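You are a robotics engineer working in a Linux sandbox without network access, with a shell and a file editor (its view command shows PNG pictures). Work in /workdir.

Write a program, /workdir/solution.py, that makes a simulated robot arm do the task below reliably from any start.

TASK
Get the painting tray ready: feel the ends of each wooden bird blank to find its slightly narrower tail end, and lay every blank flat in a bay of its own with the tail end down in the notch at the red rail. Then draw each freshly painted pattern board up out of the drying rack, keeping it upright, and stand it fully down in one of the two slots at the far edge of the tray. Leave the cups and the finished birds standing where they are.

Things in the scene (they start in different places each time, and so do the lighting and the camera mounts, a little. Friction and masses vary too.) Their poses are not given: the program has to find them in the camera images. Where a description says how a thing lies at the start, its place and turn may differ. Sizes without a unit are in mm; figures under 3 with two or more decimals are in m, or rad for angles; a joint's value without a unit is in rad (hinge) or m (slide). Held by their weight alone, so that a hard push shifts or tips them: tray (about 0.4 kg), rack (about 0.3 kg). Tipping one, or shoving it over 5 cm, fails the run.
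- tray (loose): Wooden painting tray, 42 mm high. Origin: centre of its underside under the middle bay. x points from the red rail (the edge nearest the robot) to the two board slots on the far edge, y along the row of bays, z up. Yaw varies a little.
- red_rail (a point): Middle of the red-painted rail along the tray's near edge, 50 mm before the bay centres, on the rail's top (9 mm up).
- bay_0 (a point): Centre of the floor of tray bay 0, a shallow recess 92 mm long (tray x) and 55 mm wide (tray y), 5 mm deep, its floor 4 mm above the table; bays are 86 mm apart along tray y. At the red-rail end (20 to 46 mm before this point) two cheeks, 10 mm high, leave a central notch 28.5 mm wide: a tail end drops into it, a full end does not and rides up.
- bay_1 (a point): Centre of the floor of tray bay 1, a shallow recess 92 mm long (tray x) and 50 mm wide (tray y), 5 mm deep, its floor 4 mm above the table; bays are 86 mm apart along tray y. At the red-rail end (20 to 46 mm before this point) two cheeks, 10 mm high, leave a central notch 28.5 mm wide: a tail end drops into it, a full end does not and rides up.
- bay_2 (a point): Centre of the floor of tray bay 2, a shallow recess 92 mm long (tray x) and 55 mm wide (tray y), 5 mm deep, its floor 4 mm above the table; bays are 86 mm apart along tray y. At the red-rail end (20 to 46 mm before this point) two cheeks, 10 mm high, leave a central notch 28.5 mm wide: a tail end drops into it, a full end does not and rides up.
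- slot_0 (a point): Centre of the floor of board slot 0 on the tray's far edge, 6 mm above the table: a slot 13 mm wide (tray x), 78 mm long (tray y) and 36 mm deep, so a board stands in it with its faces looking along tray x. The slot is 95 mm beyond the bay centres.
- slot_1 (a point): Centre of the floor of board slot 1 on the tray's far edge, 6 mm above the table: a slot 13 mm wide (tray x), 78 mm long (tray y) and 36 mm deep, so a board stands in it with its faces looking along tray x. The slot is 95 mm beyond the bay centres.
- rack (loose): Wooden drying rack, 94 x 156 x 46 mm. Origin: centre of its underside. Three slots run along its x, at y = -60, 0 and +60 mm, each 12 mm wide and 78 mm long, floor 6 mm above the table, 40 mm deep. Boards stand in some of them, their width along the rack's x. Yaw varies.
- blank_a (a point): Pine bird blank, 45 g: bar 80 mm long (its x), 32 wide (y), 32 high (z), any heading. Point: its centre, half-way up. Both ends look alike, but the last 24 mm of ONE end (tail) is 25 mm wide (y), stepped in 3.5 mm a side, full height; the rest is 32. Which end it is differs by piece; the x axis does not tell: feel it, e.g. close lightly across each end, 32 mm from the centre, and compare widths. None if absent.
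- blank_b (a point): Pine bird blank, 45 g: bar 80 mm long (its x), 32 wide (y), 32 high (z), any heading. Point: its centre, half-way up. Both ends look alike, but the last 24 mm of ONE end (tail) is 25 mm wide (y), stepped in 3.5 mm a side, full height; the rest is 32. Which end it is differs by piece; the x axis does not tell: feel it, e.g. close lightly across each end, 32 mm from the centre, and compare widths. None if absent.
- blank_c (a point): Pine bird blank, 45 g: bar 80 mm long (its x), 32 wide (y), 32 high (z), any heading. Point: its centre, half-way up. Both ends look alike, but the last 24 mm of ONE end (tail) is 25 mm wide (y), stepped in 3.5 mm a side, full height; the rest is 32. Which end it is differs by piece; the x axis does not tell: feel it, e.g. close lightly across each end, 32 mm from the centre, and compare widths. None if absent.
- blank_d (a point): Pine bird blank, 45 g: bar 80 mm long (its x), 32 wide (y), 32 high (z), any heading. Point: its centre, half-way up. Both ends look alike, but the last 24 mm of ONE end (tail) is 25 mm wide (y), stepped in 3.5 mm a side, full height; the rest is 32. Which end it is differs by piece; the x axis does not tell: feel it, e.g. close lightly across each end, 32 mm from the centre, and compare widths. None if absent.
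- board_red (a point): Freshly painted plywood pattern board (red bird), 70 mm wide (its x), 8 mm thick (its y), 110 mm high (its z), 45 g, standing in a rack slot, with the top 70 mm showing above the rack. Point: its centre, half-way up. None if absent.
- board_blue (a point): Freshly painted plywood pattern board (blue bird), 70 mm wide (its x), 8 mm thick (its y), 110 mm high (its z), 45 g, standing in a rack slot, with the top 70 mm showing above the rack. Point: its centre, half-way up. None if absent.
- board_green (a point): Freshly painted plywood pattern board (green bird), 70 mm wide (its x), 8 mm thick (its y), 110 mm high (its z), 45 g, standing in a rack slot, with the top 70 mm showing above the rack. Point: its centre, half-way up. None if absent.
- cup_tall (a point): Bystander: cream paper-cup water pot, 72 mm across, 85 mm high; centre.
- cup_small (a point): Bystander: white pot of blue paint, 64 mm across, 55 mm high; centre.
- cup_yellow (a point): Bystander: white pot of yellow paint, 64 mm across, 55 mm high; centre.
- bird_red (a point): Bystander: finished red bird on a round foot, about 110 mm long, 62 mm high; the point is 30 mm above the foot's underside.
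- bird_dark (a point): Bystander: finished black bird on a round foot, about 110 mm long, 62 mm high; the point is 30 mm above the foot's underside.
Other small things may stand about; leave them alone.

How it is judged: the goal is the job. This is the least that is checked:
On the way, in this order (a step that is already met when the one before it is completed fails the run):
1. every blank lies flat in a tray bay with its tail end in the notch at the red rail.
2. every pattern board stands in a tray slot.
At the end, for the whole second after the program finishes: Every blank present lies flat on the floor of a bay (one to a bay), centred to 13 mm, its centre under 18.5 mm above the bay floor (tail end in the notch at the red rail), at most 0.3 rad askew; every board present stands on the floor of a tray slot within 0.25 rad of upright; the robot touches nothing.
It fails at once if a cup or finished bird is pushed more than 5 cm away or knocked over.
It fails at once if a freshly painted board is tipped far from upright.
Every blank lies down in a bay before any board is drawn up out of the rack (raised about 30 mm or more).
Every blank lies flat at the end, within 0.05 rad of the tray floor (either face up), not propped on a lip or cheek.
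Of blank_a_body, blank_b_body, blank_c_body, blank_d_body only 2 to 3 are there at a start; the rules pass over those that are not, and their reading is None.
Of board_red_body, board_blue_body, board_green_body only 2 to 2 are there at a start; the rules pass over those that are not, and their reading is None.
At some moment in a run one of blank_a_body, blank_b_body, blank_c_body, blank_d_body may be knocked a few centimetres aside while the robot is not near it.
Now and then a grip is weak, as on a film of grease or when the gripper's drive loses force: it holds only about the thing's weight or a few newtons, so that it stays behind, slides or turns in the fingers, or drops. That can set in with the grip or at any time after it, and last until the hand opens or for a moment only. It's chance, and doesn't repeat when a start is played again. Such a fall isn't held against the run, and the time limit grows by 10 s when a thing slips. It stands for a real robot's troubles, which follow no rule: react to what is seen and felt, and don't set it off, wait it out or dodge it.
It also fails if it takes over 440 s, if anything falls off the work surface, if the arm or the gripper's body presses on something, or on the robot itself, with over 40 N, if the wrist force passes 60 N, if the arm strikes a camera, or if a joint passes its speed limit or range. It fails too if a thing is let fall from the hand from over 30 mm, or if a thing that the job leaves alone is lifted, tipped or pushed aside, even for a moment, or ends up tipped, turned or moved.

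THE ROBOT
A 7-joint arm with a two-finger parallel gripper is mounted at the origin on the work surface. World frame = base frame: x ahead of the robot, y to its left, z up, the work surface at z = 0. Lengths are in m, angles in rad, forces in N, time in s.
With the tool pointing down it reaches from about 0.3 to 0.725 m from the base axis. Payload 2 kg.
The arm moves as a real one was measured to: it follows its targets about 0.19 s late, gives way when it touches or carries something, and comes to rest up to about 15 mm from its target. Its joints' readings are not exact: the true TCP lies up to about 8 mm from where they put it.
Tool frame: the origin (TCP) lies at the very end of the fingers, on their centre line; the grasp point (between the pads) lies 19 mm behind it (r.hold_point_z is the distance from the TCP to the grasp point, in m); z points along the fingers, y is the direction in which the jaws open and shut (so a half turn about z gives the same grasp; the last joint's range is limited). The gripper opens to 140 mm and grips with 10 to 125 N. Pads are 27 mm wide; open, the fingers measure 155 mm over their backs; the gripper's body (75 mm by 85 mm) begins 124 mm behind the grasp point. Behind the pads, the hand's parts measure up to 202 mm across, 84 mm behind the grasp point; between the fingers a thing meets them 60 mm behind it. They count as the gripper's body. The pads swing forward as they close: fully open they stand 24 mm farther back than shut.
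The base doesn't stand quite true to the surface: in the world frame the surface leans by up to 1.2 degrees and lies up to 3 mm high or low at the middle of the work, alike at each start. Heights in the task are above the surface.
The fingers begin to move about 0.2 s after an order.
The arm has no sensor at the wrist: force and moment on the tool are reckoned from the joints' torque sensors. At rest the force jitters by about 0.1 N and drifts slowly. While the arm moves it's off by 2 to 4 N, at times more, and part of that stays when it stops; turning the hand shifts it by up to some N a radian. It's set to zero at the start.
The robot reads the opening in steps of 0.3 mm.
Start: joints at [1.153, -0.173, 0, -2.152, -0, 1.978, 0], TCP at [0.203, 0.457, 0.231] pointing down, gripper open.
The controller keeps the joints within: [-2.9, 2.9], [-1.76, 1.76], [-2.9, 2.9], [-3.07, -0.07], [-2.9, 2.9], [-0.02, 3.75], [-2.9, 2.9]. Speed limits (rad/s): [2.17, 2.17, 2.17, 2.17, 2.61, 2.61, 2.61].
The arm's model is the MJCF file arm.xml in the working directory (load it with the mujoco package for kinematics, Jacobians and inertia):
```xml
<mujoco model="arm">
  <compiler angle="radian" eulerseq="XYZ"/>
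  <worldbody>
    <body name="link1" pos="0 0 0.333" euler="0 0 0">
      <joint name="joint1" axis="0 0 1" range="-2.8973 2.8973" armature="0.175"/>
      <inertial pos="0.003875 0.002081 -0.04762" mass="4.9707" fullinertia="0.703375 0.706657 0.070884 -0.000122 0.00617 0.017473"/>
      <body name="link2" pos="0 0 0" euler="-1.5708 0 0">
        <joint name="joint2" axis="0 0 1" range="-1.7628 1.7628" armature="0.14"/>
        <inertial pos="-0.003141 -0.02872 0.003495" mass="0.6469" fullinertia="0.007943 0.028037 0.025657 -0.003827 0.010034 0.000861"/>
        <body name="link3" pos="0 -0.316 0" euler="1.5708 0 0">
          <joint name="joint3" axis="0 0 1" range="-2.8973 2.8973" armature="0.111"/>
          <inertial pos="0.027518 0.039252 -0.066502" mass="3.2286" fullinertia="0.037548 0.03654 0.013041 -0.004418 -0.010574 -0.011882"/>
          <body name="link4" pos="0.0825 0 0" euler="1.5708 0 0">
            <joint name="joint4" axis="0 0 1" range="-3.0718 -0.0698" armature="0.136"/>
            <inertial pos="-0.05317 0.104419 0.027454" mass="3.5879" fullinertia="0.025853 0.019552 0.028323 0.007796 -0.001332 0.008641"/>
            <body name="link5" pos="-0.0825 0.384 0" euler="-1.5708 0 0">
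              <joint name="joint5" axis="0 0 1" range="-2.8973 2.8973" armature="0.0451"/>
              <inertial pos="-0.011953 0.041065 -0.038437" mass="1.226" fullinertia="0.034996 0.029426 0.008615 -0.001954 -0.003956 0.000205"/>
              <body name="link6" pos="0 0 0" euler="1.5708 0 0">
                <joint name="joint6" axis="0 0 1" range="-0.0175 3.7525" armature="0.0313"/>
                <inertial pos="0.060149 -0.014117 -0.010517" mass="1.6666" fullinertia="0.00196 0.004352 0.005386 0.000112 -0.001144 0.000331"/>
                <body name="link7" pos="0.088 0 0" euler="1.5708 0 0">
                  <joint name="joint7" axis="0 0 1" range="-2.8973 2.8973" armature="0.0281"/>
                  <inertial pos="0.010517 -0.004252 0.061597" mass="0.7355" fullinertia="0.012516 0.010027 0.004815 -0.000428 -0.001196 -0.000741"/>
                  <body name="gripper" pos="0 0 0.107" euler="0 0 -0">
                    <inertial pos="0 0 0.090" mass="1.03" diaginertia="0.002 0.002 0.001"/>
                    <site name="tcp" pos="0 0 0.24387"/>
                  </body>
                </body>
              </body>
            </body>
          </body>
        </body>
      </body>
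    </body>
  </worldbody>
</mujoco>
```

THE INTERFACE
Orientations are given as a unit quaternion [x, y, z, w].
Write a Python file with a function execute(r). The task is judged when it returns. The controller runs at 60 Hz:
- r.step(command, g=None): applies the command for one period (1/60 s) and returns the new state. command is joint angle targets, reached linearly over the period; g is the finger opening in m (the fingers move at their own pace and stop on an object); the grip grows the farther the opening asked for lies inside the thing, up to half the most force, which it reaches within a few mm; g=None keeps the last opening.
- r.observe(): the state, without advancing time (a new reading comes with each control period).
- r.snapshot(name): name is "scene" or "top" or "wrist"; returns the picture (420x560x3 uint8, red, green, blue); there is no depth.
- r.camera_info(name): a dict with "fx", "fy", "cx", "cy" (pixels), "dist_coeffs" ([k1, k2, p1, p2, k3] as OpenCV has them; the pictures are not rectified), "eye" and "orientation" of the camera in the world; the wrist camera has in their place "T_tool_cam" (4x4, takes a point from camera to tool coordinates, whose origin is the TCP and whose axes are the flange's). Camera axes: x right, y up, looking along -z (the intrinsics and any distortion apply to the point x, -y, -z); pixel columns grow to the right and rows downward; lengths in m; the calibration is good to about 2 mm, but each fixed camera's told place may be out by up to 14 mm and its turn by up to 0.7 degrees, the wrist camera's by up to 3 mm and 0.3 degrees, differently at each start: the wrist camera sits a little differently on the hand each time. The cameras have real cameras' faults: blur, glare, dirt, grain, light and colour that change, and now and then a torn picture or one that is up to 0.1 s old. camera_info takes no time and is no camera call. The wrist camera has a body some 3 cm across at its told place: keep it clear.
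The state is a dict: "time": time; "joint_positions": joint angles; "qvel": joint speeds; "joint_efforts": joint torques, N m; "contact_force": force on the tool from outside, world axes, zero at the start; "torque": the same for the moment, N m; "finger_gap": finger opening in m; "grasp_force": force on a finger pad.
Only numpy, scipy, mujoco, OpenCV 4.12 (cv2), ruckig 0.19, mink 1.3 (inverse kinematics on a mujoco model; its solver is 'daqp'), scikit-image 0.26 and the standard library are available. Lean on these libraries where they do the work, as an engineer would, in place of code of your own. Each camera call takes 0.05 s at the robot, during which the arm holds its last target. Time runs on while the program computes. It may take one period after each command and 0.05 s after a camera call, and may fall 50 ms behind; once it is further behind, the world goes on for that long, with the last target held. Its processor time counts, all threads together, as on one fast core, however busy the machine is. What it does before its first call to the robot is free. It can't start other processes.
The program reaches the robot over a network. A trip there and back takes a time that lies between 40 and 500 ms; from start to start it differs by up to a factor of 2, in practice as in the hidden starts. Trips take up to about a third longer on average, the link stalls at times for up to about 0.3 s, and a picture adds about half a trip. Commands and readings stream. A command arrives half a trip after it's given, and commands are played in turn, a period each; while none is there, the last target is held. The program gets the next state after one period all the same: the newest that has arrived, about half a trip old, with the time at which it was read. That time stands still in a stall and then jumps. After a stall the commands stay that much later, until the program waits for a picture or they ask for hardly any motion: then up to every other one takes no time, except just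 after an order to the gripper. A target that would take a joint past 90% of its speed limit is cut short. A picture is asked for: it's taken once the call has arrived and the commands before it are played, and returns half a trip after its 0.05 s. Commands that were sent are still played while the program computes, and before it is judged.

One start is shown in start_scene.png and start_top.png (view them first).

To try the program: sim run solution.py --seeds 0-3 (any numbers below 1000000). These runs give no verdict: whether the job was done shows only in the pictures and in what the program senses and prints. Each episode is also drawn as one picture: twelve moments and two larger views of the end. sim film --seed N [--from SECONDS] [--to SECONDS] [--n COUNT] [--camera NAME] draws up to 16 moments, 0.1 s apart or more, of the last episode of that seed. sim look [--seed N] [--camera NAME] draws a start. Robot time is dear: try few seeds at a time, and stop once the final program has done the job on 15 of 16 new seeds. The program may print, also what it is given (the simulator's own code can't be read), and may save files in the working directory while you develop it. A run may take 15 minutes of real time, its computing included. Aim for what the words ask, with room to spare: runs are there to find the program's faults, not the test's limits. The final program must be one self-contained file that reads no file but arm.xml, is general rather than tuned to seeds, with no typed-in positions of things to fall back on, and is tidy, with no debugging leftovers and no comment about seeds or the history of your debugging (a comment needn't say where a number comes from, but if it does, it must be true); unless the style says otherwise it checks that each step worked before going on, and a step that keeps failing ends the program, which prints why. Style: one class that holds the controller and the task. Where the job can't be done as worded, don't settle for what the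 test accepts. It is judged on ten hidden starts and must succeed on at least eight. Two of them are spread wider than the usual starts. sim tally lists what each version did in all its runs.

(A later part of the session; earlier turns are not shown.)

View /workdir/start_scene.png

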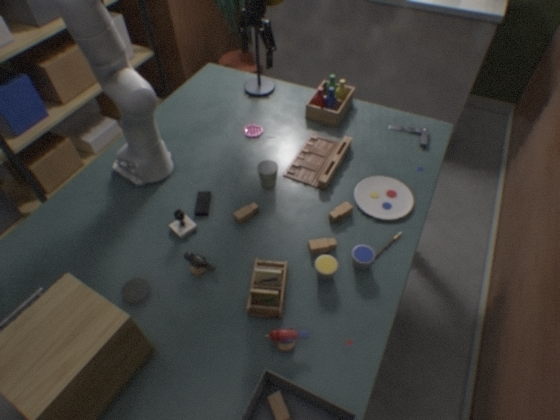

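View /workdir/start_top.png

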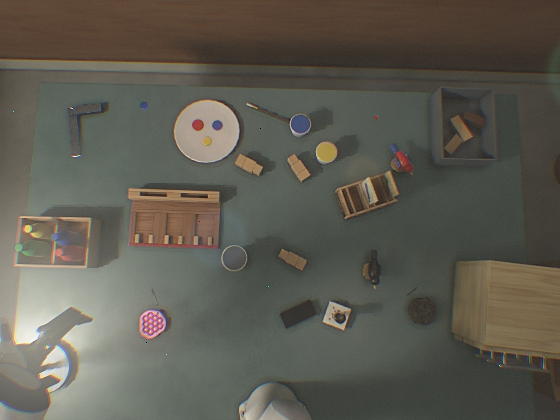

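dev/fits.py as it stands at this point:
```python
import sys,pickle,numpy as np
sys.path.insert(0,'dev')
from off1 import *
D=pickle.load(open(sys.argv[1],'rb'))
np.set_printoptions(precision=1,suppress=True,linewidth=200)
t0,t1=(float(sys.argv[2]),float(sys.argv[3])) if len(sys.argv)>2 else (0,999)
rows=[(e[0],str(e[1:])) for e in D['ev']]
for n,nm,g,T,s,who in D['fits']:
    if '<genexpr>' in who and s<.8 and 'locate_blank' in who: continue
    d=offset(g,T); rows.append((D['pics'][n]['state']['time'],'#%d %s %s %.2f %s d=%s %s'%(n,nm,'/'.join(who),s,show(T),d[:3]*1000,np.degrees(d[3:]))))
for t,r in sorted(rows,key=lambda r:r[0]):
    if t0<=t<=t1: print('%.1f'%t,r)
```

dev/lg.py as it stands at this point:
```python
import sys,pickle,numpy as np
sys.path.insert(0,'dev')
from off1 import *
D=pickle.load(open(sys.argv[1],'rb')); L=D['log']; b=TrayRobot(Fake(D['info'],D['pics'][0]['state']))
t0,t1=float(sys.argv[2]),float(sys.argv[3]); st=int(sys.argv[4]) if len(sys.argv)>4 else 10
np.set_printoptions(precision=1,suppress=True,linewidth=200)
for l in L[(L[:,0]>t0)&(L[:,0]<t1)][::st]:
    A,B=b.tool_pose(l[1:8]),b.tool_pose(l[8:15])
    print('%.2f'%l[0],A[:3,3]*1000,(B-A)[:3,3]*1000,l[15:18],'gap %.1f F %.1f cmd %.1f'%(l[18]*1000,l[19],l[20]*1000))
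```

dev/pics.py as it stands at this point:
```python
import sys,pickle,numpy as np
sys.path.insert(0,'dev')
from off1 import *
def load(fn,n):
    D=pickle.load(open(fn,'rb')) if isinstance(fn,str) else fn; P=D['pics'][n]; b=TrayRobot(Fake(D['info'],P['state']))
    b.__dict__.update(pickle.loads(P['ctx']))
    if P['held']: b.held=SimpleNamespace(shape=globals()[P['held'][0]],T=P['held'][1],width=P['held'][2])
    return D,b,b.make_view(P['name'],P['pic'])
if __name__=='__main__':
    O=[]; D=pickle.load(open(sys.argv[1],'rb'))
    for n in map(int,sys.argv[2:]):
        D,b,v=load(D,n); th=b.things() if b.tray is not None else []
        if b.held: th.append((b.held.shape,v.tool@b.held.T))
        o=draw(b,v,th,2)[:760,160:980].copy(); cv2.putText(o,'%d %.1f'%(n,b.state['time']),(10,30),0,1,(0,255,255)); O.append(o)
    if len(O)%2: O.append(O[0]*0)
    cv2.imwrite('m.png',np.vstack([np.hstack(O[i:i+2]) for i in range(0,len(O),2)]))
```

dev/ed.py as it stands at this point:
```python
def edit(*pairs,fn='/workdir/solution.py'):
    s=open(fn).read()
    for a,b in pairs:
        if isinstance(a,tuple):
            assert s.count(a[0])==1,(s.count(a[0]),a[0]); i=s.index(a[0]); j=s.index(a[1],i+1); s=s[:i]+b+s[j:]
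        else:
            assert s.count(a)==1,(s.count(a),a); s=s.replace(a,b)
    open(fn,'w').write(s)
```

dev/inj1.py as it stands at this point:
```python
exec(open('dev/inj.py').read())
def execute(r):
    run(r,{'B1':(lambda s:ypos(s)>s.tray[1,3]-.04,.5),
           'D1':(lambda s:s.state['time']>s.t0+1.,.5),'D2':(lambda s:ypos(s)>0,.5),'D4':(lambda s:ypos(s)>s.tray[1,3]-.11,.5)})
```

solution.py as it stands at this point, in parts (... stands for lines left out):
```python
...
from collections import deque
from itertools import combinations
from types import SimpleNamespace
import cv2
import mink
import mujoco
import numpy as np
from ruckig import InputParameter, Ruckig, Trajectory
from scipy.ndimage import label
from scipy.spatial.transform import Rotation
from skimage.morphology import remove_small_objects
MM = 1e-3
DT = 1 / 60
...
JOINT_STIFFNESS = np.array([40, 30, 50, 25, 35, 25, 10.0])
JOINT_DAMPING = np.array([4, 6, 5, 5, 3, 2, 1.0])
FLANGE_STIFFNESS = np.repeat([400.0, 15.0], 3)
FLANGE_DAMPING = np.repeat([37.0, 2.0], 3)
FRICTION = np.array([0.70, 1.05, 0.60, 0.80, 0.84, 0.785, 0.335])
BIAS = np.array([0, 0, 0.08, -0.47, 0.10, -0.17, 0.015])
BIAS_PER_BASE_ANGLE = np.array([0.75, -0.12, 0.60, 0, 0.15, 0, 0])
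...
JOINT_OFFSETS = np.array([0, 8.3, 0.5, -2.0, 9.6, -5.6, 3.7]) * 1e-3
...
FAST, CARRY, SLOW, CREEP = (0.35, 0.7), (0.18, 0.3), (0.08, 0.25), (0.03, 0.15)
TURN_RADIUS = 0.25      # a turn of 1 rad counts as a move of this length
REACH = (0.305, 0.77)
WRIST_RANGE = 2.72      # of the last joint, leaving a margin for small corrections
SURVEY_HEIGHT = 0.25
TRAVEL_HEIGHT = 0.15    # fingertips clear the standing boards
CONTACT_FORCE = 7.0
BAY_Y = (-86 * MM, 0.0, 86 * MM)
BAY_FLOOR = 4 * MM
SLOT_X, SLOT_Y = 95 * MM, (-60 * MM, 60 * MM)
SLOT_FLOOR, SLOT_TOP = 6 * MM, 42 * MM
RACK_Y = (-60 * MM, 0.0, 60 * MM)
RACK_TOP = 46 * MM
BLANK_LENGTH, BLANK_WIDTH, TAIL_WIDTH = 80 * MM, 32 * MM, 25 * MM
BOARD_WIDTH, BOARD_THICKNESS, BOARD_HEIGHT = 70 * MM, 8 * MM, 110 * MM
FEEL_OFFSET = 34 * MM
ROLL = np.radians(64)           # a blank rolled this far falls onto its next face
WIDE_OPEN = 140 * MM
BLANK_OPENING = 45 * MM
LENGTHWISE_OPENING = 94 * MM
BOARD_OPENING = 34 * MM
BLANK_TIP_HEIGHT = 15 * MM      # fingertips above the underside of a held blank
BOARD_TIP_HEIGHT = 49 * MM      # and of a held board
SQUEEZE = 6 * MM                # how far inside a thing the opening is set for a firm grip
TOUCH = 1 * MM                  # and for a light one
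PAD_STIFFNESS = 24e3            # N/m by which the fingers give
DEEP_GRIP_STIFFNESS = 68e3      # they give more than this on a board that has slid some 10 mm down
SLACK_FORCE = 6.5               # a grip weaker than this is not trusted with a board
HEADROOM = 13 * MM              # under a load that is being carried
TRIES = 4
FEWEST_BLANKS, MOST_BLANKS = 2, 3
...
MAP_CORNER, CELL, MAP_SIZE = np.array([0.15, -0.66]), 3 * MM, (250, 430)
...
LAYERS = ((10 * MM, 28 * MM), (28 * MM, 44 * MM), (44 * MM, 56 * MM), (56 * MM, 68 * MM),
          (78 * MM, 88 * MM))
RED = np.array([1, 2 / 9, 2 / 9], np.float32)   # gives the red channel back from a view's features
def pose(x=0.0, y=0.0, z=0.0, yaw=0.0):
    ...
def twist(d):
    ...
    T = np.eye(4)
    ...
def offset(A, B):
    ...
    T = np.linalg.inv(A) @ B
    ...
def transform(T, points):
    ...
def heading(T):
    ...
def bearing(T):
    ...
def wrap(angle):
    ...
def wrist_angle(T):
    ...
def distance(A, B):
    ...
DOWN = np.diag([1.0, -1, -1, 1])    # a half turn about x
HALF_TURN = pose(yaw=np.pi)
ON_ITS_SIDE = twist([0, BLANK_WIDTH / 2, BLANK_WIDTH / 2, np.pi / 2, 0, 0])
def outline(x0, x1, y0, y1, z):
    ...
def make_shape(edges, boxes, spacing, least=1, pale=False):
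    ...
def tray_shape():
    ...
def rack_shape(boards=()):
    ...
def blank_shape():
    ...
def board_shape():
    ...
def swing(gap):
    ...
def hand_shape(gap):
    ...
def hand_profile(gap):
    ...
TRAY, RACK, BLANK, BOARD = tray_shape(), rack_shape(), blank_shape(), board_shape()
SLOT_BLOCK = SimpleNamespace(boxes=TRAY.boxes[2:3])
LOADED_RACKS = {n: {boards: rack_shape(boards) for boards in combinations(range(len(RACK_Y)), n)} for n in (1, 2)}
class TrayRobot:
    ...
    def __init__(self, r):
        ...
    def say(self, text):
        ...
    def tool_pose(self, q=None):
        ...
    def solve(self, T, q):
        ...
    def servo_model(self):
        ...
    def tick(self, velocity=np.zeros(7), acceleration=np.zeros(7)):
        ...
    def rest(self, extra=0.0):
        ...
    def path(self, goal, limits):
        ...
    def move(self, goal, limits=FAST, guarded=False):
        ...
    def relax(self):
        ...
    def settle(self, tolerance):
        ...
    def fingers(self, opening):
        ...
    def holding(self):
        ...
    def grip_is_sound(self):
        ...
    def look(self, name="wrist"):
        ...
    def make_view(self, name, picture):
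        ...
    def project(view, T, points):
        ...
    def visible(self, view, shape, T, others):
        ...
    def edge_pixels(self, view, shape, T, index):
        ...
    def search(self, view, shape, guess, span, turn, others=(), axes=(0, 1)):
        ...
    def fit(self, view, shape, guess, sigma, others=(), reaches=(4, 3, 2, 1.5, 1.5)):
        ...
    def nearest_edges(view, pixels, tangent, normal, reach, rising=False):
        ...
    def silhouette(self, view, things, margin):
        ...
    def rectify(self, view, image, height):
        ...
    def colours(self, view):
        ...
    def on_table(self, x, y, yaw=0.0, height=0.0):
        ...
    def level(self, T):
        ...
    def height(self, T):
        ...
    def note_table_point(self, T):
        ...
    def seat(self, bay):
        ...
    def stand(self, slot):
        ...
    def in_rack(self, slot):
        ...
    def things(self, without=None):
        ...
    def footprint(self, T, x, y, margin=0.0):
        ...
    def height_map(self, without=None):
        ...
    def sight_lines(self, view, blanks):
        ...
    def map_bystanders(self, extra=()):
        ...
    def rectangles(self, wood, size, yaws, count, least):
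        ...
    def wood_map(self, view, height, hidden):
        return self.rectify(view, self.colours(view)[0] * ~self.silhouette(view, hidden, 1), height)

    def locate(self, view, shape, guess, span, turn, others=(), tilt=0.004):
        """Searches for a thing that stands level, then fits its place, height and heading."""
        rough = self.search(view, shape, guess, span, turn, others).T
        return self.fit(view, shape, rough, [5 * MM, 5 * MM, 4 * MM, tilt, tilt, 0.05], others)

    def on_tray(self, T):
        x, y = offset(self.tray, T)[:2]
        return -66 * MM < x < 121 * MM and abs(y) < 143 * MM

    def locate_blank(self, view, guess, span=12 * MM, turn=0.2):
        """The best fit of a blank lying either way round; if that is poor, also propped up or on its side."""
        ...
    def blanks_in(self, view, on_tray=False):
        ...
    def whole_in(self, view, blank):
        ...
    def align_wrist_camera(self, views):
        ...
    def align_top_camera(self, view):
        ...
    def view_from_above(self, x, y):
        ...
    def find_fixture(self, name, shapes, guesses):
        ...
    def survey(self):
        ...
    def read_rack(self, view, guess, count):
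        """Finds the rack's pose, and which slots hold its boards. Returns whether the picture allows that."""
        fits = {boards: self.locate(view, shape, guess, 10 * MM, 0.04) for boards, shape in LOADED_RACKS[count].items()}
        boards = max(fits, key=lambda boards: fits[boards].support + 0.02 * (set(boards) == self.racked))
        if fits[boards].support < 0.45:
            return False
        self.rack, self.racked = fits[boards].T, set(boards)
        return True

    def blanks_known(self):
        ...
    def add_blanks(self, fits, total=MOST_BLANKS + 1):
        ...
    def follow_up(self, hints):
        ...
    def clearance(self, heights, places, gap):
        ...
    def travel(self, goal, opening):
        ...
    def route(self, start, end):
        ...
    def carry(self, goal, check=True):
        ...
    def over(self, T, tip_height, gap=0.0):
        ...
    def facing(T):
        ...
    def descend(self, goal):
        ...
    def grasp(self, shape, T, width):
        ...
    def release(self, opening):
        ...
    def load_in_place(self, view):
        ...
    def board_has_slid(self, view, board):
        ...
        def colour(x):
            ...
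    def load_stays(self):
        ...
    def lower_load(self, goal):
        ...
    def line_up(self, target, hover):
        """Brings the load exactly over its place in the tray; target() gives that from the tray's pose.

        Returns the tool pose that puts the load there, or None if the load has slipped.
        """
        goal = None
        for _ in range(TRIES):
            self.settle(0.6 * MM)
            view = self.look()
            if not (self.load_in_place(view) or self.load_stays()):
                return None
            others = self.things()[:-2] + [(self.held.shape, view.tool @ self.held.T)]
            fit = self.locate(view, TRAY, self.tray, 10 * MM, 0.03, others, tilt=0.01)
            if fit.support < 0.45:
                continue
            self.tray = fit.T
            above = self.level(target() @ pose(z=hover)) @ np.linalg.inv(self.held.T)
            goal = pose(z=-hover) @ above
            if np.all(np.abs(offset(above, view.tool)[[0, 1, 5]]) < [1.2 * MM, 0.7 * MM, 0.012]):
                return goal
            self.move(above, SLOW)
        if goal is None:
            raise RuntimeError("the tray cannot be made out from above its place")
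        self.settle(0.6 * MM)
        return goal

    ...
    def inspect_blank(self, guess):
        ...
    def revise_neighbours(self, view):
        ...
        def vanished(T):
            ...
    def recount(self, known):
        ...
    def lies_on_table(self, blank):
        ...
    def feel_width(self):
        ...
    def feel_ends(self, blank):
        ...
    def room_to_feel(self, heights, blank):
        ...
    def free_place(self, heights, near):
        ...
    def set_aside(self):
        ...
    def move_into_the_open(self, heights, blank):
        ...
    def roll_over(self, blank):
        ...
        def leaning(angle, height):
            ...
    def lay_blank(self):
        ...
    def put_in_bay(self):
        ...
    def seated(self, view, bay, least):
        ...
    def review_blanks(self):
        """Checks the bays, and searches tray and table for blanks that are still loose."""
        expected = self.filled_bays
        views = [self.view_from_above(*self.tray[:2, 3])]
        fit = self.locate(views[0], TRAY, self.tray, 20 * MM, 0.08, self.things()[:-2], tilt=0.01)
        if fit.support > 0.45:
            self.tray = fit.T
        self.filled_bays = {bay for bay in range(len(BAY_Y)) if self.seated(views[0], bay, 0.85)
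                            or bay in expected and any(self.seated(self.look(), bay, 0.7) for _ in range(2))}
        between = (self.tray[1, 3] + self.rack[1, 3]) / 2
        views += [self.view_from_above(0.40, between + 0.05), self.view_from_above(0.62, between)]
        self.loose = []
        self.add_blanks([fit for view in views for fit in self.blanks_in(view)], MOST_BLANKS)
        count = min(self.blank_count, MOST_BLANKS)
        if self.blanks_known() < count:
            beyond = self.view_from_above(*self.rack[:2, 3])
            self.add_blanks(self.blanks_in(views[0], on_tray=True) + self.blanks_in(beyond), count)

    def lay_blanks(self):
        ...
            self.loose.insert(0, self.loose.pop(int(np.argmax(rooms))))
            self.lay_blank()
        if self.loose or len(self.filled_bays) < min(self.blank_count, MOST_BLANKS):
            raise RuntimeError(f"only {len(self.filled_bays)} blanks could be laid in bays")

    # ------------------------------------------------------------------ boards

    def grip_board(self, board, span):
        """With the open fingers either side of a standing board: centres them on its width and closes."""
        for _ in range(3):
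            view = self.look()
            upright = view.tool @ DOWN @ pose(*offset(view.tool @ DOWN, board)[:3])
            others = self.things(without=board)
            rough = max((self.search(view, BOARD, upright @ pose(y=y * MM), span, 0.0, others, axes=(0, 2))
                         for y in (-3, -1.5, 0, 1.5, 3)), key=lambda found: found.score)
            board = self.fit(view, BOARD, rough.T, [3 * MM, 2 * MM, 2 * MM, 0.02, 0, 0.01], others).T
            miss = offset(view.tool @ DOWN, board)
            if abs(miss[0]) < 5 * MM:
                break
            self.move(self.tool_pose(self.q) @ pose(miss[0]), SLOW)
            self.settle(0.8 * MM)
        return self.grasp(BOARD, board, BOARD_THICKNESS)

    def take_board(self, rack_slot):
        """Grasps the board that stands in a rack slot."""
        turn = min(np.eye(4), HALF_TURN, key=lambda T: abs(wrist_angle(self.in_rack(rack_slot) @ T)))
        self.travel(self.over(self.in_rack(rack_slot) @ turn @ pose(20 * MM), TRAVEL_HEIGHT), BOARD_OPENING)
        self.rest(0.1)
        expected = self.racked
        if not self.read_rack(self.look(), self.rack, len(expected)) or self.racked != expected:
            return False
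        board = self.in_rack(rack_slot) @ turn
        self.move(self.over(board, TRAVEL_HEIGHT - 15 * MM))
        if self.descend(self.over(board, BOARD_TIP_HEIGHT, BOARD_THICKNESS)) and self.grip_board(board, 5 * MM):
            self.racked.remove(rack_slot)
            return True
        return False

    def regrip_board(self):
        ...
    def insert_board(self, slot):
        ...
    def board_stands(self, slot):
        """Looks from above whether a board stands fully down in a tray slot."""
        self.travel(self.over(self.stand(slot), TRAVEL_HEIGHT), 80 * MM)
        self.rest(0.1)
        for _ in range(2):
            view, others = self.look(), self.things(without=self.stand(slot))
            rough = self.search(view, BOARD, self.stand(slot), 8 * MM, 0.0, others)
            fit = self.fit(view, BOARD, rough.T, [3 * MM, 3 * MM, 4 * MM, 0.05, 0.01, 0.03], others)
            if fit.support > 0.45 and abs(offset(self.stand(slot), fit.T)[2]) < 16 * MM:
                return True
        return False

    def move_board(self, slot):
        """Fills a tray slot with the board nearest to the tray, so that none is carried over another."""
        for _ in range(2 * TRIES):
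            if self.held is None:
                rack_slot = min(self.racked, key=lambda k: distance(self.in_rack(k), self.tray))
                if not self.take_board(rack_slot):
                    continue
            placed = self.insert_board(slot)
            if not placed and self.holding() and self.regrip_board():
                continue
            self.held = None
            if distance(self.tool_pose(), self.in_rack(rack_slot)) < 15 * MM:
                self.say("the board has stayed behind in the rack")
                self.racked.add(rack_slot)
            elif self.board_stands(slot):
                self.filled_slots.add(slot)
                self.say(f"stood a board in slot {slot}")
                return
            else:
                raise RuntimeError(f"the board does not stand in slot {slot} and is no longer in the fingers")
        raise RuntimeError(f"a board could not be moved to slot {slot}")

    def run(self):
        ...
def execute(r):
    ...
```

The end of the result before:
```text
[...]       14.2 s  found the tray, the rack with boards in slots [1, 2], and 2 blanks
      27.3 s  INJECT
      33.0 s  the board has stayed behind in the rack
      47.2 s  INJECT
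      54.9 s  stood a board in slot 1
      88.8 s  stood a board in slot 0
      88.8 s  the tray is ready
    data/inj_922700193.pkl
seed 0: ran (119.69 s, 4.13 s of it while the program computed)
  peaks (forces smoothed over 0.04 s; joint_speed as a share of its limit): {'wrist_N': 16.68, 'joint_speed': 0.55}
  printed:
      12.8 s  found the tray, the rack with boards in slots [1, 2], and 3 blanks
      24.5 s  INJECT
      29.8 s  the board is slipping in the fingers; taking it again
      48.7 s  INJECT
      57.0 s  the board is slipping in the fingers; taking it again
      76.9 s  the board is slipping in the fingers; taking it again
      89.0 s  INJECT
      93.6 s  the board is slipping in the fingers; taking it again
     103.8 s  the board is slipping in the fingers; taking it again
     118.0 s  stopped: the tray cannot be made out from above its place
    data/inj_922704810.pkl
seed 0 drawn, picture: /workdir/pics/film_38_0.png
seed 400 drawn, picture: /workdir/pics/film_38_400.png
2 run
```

```bash
cd /workdir && python dev/fits.py data/inj_922704810.pkl 20 120 | cut -c1-190; python dev/fits.py data/inj_922700193.pkl 20 60 | cut -c1-190; python dev/lg.py data/inj_922700193.pkl 27 34 20;  python dev/lg.py data/inj_922700193.pkl 47 55 20; cat > dev/off18.py <<'E'
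import sys; sys.path.insert(0,'dev')
from pics import *
D=pickle.load(open(sys.argv[1],'rb')); O=[]
for i,p in enumerate(D['pics']):
    if not(p['held'] or 'grip_board' in p['who']): continue
    _,b,v=load(D,i); im=v.rgb[...,::-1].clip(0,255).astype('u1').copy(); sl=''
    if b.held:
        T=v.tool@b.held.T; sl=int(b.board_has_slid(v,T))
        for q in b.project(v,T,np.array([[x,y,z] for x in(-35,35) for y in(-4,4) for z in(0,110)])*MM): cv2.circle(im,tuple(q.round().astype(int).tolist()),1,(0,0,255),-1)
    o=im[60:400,180:360].copy(); cv2.putText(o,'%d %.0f %s'%(i,p['state']['time'],sl),(0,15),0,.6,(0,0,255),2); O.append(o)
O+=[O[0]*0]*(-len(O)%10)
cv2.imwrite('m.png',np.vstack([np.hstack(O[i:i+10]) for i in range(0,len(O),10)]))
E
python dev/off18.py data/inj_922704810.pkl
```

View /workdir/m.png

View /workdir/pics/film_38_0.png

```text
23.4 #6 BOARD move_board/take_board/grip_board 0.81 [ 525.  -330.6    0.2   14.3   -0.5    0.4] d=[-0.7  0.2  1.5] [-0.2 -0.   0. ]
24.5 ('INJECT',)
29.8 ('the board is slipping in the fingers; taking it again',)
33.1 ('lower', array([  1.5,   2.3, -49.4,  -4.2,   4.8,  -0.1]))
37.4 #11 BOARD move_board/regrip_board/grip_board 0.77 [ 526.4 -332.6   -0.1   14.1   -0.4    0.7] d=[-1.3  0.9  2.7] [ 0.2 -0.  -0.1]
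48.7 ('INJECT',)
57.0 ('the board is slipping in the fingers; taking it again',)
60.1 ('lower', array([  1.8,   1.5, -47.3,  -3.9,   2.9,  -0.9]))
66.8 #18 BOARD move_board/regrip_board/grip_board 0.39 [547.5 306.1   9.8  82.1  -2.5   0.5] d=[-0.4 -3.5  0.5] [-1.8 -0.   0.3]
71.3 #19 BOARD move_board/regrip_board/grip_board 0.30 [549.  309.7  20.8  82.   -0.1   1. ] d=[-0.6  1.8  0.3] [ 1.  -0.   0.2]
76.9 ('the board is slipping in the fingers; taking it again',)
79.3 ('lower', array([-3.3, -1.8,  8.2,  5.8, -7.6, -0. ]))
81.3 #24 BOARD move_board/regrip_board/grip_board 0.43 [536.8 291.9  29.6  81.5  -0.7   0. ] d=[-0.6 -1.4 -0.5] [-0.7 -0.  -0.3]
84.9 #25 BOARD move_board/regrip_board/grip_board 0.50 [535.8 284.3  29.3  81.9  -1.    0. ] d=[ 0.1 -1.7 -0.3] [-1.   0.   0.1]
86.8 #26 BOARD move_board/regrip_board/grip_board 0.68 [533.8 273.9  23.9  81.6  -0.6   0.1] d=[ 0.1 -1.  -0.8] [-0.6 -0.  -0.1]
89.0 ('INJECT',)
93.6 ('the board is slipping in the fingers; taking it again',)
96.5 ('lower', array([-0.1, -0.2,  7. ,  0.2,  0.2,  1.2]))
98.6 #31 BOARD move_board/regrip_board/grip_board 0.54 [535.1 270.9  31.4  81.4  -1.    0. ] d=[ 0.2 -1.5 -1. ] [-0.9 -0.  -0.3]
103.8 ('the board is slipping in the fingers; taking it again',)
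106.6 ('lower', array([-0.5, -0.3,  7.1,  0.6, -0.5,  0.3]))
108.6 #36 BOARD move_board/regrip_board/grip_board 0.61 [532.7 269.2  35.2  81.3  -0.6   0. ] d=[ 0.3 -1.1 -1.6] [-0.6 -0.  -0.4]
114.7 #38 TRAY insert_board/line_up/locate 0.19 [431.5 268.8  -0.3  -6.5  -1.2   0.3] d=[-0.6 -1.1 -0.2] [ 0.2 -0.1  0.6]
115.8 #39 TRAY insert_board/line_up/locate 0.19 [431.6 268.7   0.1  -6.6  -1.1   0.3] d=[-0.6 -1.2  0.2] [0.2 0.  0.4]
117.0 #40 TRAY insert_board/line_up/locate 0.18 [429.7 265.5  -0.5 -10.   -0.8   0.1] d=[ 0.1  0.2 -0.4] [-0.1  0.2 -0.1]
118.0 ('stopped: the tray cannot be made out from above its place',)
118.0 #41 TRAY insert_board/line_up/locate 0.19 [431.5 268.8  -0.   -6.5  -1.2   0.3] d=[-0.7 -1.1  0. ] [ 0.2 -0.1  0.5]
26.2 #6 BOARD move_board/take_board/grip_board 0.76 [ 554.2 -358.4   -1.1  -28.3   -0.4    0.7] d=[ 0.2 -0.2 -1.2] [ 0.2  0.  -0.3]
27.3 ('INJECT',)
33.0 ('the board has stayed behind in the rack',)
36.1 #11 hand take_board/read_rack/locate 0.58 [ 526.  -410.3   -6.4  -27.8   -0.6    0.9] d=[-0.4  0.6  0.4] [ 0.3 -0.   0.2]
36.1 #11 hand take_board/read_rack/locate 0.53 [ 526.  -410.6   -6.8  -28.    -0.5    0.7] d=[-0.3  0.4 -0. ] [-0.  0.  0.]
36.1 #11 hand take_board/read_rack/locate 0.67 [ 525.6 -410.2   -5.1  -27.9   -0.5    0.7] d=[-0.8  0.6  1.7] [ 0.1 -0.   0.1]
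41.5 #12 BOARD move_board/take_board/grip_board 0.73 [ 555.  -357.1   -0.8  -28.2   -0.7    1.2] d=[-0.3  0.8  0.4] [ 0.9  0.  -0.3]
47.2 ('INJECT',)
54.9 ('stood a board in slot 1',)
54.9 #16 BOARD run/move_board/board_stands 0.51 [562.3 193.2   6.8  88.2  -0.4   0.6] d=[ 0.2  1.1 -0.3] [ 0.2 -0.   0.4]
59.1 #17 hand take_board/read_rack/locate 0.64 [ 526.6 -411.3   -8.2  -27.9   -0.6    0.8] d=[ 1.3 -0.6 -3.1] [ 0. -0. -0.]
59.1 #17 hand take_board/read_rack/locate 0.78 [ 526.2 -411.4   -7.1  -27.9   -0.5    0.7] d=[ 1.1 -0.8 -2. ] [-0.1  0.  -0. ]
59.1 #17 hand take_board/read_rack/locate 0.66 [ 526.4 -411.8   -8.3  -27.9   -0.6    0.9] d=[ 1.4 -1.1 -3.2] [ 0.2 -0.  -0. ]
27.02 [ 553.9 -358.7   49.2] [ 0.4 -0.3  0.6] [-6.6 -1.9  1.3] gap 7.2 F 60.7 cmd 2.0
27.46 [ 553.9 -358.7   49.2] [ 0.4 -0.3  0.6] [-7.2 -1.5 -0. ] gap 7.2 F 60.7 cmd 8.6
27.75 [ 553.9 -358.7   57.1] [ 0.4 -0.3 -7.3] [-7.  -1.5 -0. ] gap 7.2 F 60.7 cmd 8.6
28.12 [ 553.9 -358.7   82.4] [  0.5  -0.4 -32.1] [-7.3 -1.5 -0.2] gap 8.5 F 0.0 cmd 8.6
28.45 [ 553.9 -358.7  107.9] [  0.9  -0.5 -40.3] [-7.1 -0.6 -1.3] gap 8.5 F 0.0 cmd 8.6
28.77 [ 553.9 -358.7  116.5] [  1.1  -0.4 -23.5] [-6.5 -1.3 -0.2] gap 8.5 F 0.0 cmd 2.0
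29.12 [ 553.9 -358.7  116.6] [ 1.  -0.3 -2.5] [-7.5 -2.7  0. ] gap 8.5 F 0.0 cmd 2.0
29.45 [ 553.9 -358.7  116.6] [ 0.9 -0.2 -0.3] [-7.6 -2.5 -0.4] gap 2.1 F 0.0 cmd 2.0
31.17 [ 553.9 -358.7  116.6] [ 0.9 -0.2 -0.3] [-7.5 -2.5 -0.5] gap 2.1 F 0.0 cmd 2.0
31.49 [ 553.9 -358.7  116.6] [ 0.9 -0.2 -0.3] [-7.7 -2.6 -0.2] gap 2.1 F 0.0 cmd 2.0
33.23 [ 553.9 -358.7  119.4] [ 0.9 -0.2 -3.2] [-7.7 -2.6 -0.4] gap 2.1 F 0.0 cmd 2.0
33.54 [ 553.9 -358.7  142.4] [  0.9  -0.2 -26.2] [-7.6 -2.7 -0.4] gap 2.1 F 0.0 cmd 2.0
33.89 [ 555.2 -359.4  145.1] [ -0.3   0.6 -13.7] [-7.3 -1.4 -1.6] gap 2.1 F 0.0 cmd 34.0
47.02 [ 557.3 -170.3  119.7] [  0.1 -90.6  -2.5] [-4.8 -2.7 -1. ] gap 7.2 F 60.7 cmd 2.0
47.33 [ 558.6 -110.3  120.3] [ -0.6 -99.6  -2.6] [-5.1 -3.7  0.2] gap 7.2 F 60.7 cmd 8.6
47.67 [559.9 -50.3 120.8] [ -0.2 -98.4  -2.6] [-5.5 -3.  -1.4] gap 7.2 F 60.7 cmd 8.6
48.02 [561.2   9.7 121.4] [ -0.2 -95.5  -2.1] [-2.9 -2.4 -0. ] gap 8.5 F 0.0 cmd 2.0
48.34 [562.4  69.7 121.9] [ -0.3 -96.9  -1.3] [-2.2 -3.5 -0.2] gap 8.5 F 0.0 cmd 2.0
48.67 [562.8  84.6 122.1] [ -0.2 -51.8  -0.9] [-0.9 -2.1  0. ] gap 2.1 F 0.0 cmd 2.0
49.00 [562.8  84.6 122.1] [ 1.3  5.7 -0.1] [ 1.   2.6 -0.3] gap 2.1 F 0.0 cmd 2.0
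49.35 [562.8  84.6 122.1] [ 1.6  4.2 -0.7] [0.9 0.4 0.3] gap 2.1 F 0.0 cmd 2.0
49.66 [562.8  84.6 122.1] [ 1.7  3.6 -0.7] [ 0.7  0.7 -0.1] gap 2.1 F 0.0 cmd 2.0
50.01 [562.8  84.6 122.1] [ 1.7  3.6 -0.7] [ 0.9  0.3 -0.1] gap 2.1 F 0.0 cmd 2.0
51.65 [562.8  84.6 122.1] [ 1.7  3.6 -0.7] [ 0.8  0.1 -0.3] gap 2.1 F 0.0 cmd 2.0
52.01 [562.8  84.6 137.8] [  1.7   3.6 -16.4] [ 0.8  0.2 -0.2] gap 2.1 F 0.0 cmd 2.0
52.32 [562.8  84.7 148.7] [  1.9   3.7 -25.9] [ 0.6 -0.4 -1.3] gap 2.1 F 0.0 cmd 80.0
52.69 [563.1 104.  150.2] [  0.3 -15.6  -3.2] [ 1.2 -0.7 -0.5] gap 2.1 F 0.0 cmd 80.0
53.01 [564.1 165.2 155.1] [ -0.8 -76.2  -6.4] [ 1.2 -1.9 -1.4] gap 8.0 F 0.0 cmd 80.0
53.36 [564.5 189.5 157. ] [ -0.1 -59.8  -4.9] [ 0.6 -1.2 -0.9] gap 80.0 F 0.0 cmd 80.0
53.68 [564.5 189.6 157. ] [ 0.5 -8.2 -0.7] [0.4 0.2 0.4] gap 80.0 F 0.0 cmd 80.0
54.02 [564.5 189.6 157. ] [ 0.2  0.9 -0.2] [-0.2 -0.5 -0.8] gap 80.0 F 0.0 cmd 80.0
```

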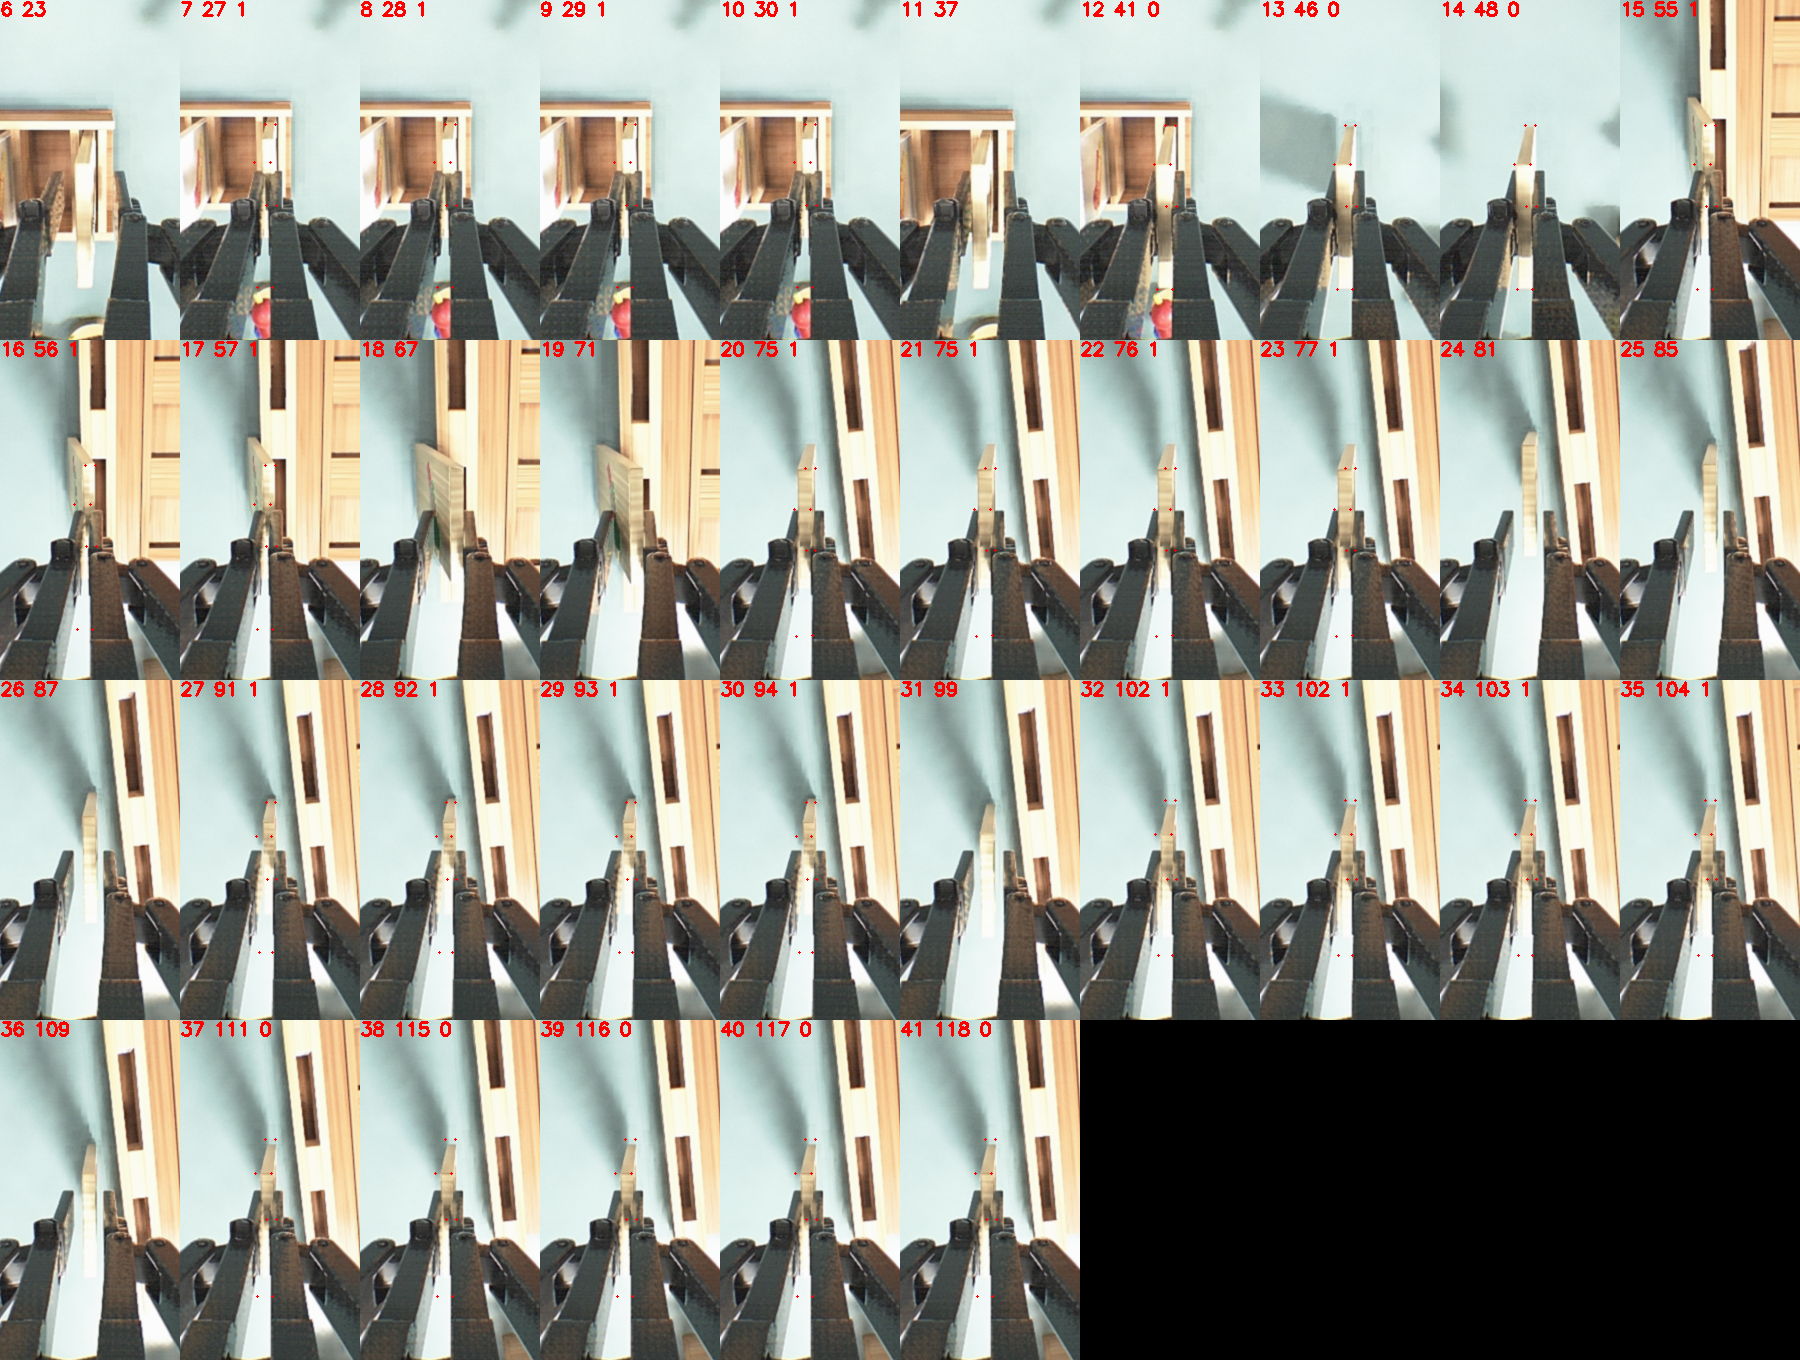

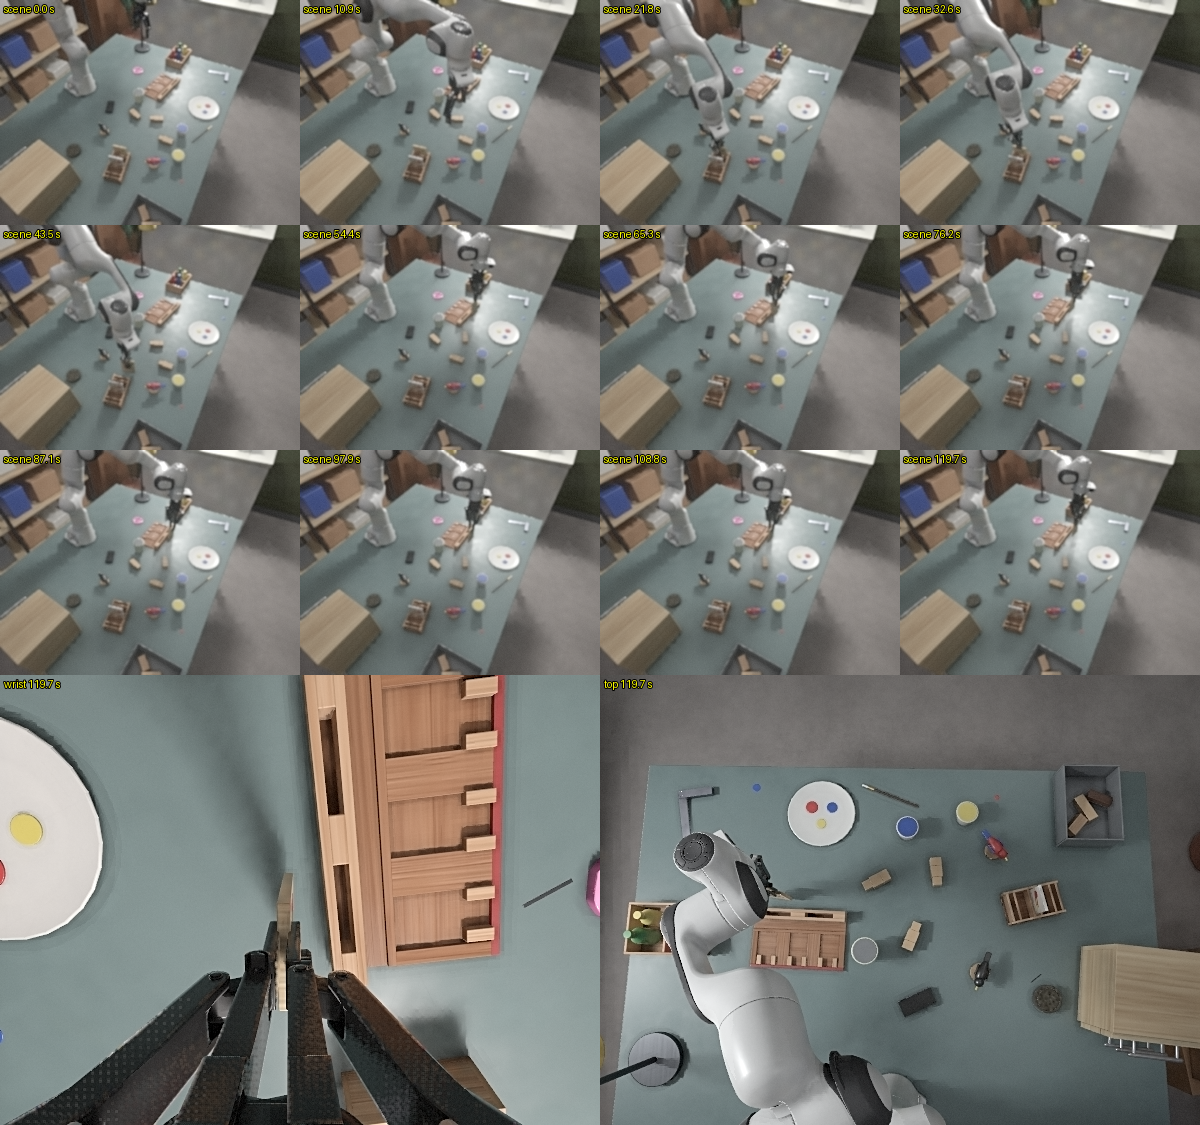

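```bash
cd /workdir && cat > /tmp/e.py <<'E'
import sys; sys.path.insert(0,'dev')
from ed import edit
edit(
('''    def on_tray(self, T):''','''    def relocate(self, view, shape, guess, others=(), tilt=0.004):
        """Finds the tray or the rack again, looking farther afield if it seems to have been pushed."""
        near = self.locate(view, shape, guess, 10 * MM, 0.04, others, tilt)
        if near.support > 0.6:
            return near
        far = self.locate(view, shape, guess, 44 * MM, 0.2, others, tilt)
        return far if far.support > near.support + 0.1 else near

    def on_tray(self, T):'''),
("self.locate(view, shape, guess, 10 * MM, 0.04) for boards","self.relocate(view, shape, guess) for boards"),
("self.locate(view, TRAY, self.tray, 10 * MM, 0.03, others, tilt=0.01)","self.relocate(view, TRAY, self.tray, others, tilt=0.01)"),
("self.locate(views[0], TRAY, self.tray, 20 * MM, 0.08, self.things()[:-2], tilt=0.01)","self.relocate(views[0], TRAY, self.tray, self.things()[:-2], tilt=0.01)"),
("            if fit.support > 0.45 and abs(offset(self.stand(slot)","            if fit.support > 0.56 and abs(offset(self.stand(slot)"),
("            elif self.board_stands(slot):","            elif distance(self.tool_pose(), self.stand(slot)) < 15 * MM and self.board_stands(slot):"),
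)
E
python /tmp/e.py; awk 'length>120' solution.py
python - <<'E'
import pickle,glob
for f in sorted(glob.glob('/workdir/data/run_*.pkl')+glob.glob('/workdir/data/inj_*.pkl')):
    D=pickle.load(open(f,'rb')); print(f[-17:],[round(float(x[4]),2) for x in D['fits'] if 'board_stands' in x[5]],min([round(float(x[4]),2) for x in D['fits'] if 'line_up' in x[5] and x[1]=='TRAY'],default=0))
E
cat > dev/off19.py <<'E'
import sys,time; sys.path.insert(0,'dev')
from pics import *
D,b,v=load('data/inj_922704810.pkl',38); t=time.process_time(); f=b.relocate(v,TRAY,b.tray,[(BOARD,v.tool@b.held.T)],.01); print(show(b.tray),show(f.T),f.support,time.process_time()-t)
E
python dev/off19.py
cat > dev/inj4.py <<'E'
exec(open('dev/inj.py').read())
class NoBlanks(Inj):
    def lay_blanks(s): pass
def execute(r):
    run(r,{'D1':(lambda s:True,1.3),'D2':(lambda s:ypos(s)>s.rack[1,3]+.3 and s.height(s.tool_pose(s.q))<.07,.5),'D4':(lambda s:s.state['time']>s.t0+.5,99)},NoBlanks)
E
sim run dev/inj4.py --seeds 0,401
```

```text
inj_922441433.pkl [1.0, 0.77] 0.89
inj_922444237.pkl [0.94, 0.94] 0.9
inj_922700193.pkl [0.51, 0.82] 0.93
inj_922704810.pkl [] 0.18
run_922268527.pkl [] 0
run_922291365.pkl [] 0.85
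run_922343777.pkl [0.98, 0.81] 0.83
run_922367068.pkl [] 0.9
run_922374016.pkl [0.77, 0.97] 0.89
run_922375649.pkl [0.92, 0.92] 0.85
run_922382950.pkl [0.78] 0.77
run_922492589.pkl [] 0.94
run_922499789.pkl [0.93, 0.92] 0.84
run_922499917.pkl [0.94, 0.9] 0.91
run_922511343.pkl [0.83, 0.86] 0.87
run_922541443.pkl [0.95, 0.84] 0.83
run_922542606.pkl [0.97, 0.89] 0.92
run_922543173.pkl [0.94, 0.72] 0.88
run_922544029.pkl [0.88, 0.98] 0.88
[441.45 270.52   0.1   -8.21  -1.09   0.15] [401.44 270.35  -1.9   -1.51  -0.81   0.14] 0.9486219 0.39516101000000003
seed 0: ran (101.7 s, 4.17 s of it while the program computed)
  peaks (forces smoothed over 0.04 s; joint_speed as a share of its limit): {'wrist_N': 17.04, 'joint_speed': 0.55}
  printed:
      12.9 s  found the tray, the rack with boards in slots [1, 2], and 3 blanks
      25.0 s  INJECT
      28.3 s  the board is slipping in the fingers; taking it again
      55.1 s  INJECT
      61.3 s  stood a board in slot 1
     100.1 s  stood a board in slot 0
     100.1 s  the tray is ready
    data/inj_922721047.pkl
seed 401: ran (133.35 s, 3.82 s of it while the program computed)
  peaks (forces smoothed over 0.04 s; joint_speed as a share of its limit): {'wrist_N': 15.69, 'joint_speed': 0.55}
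  printed:
      13.7 s  found the tray, the rack with boards in slots [0, 2], and 2 blanks
      25.4 s  INJECT
      28.9 s  the board is slipping in the fingers; taking it again
      44.0 s  INJECT
      47.6 s  the board is slipping in the fingers; taking it again
      76.4 s  stood a board in slot 1
      89.2 s  INJECT
      92.5 s  the board is slipping in the fingers; taking it again
     131.7 s  stood a board in slot 0
     131.7 s  the tray is ready
    data/inj_922724619.pkl
seed 0 drawn, picture: /workdir/pics/film_40_0.png
seed 401 drawn, picture: /workdir/pics/film_40_401.png
2 run
```

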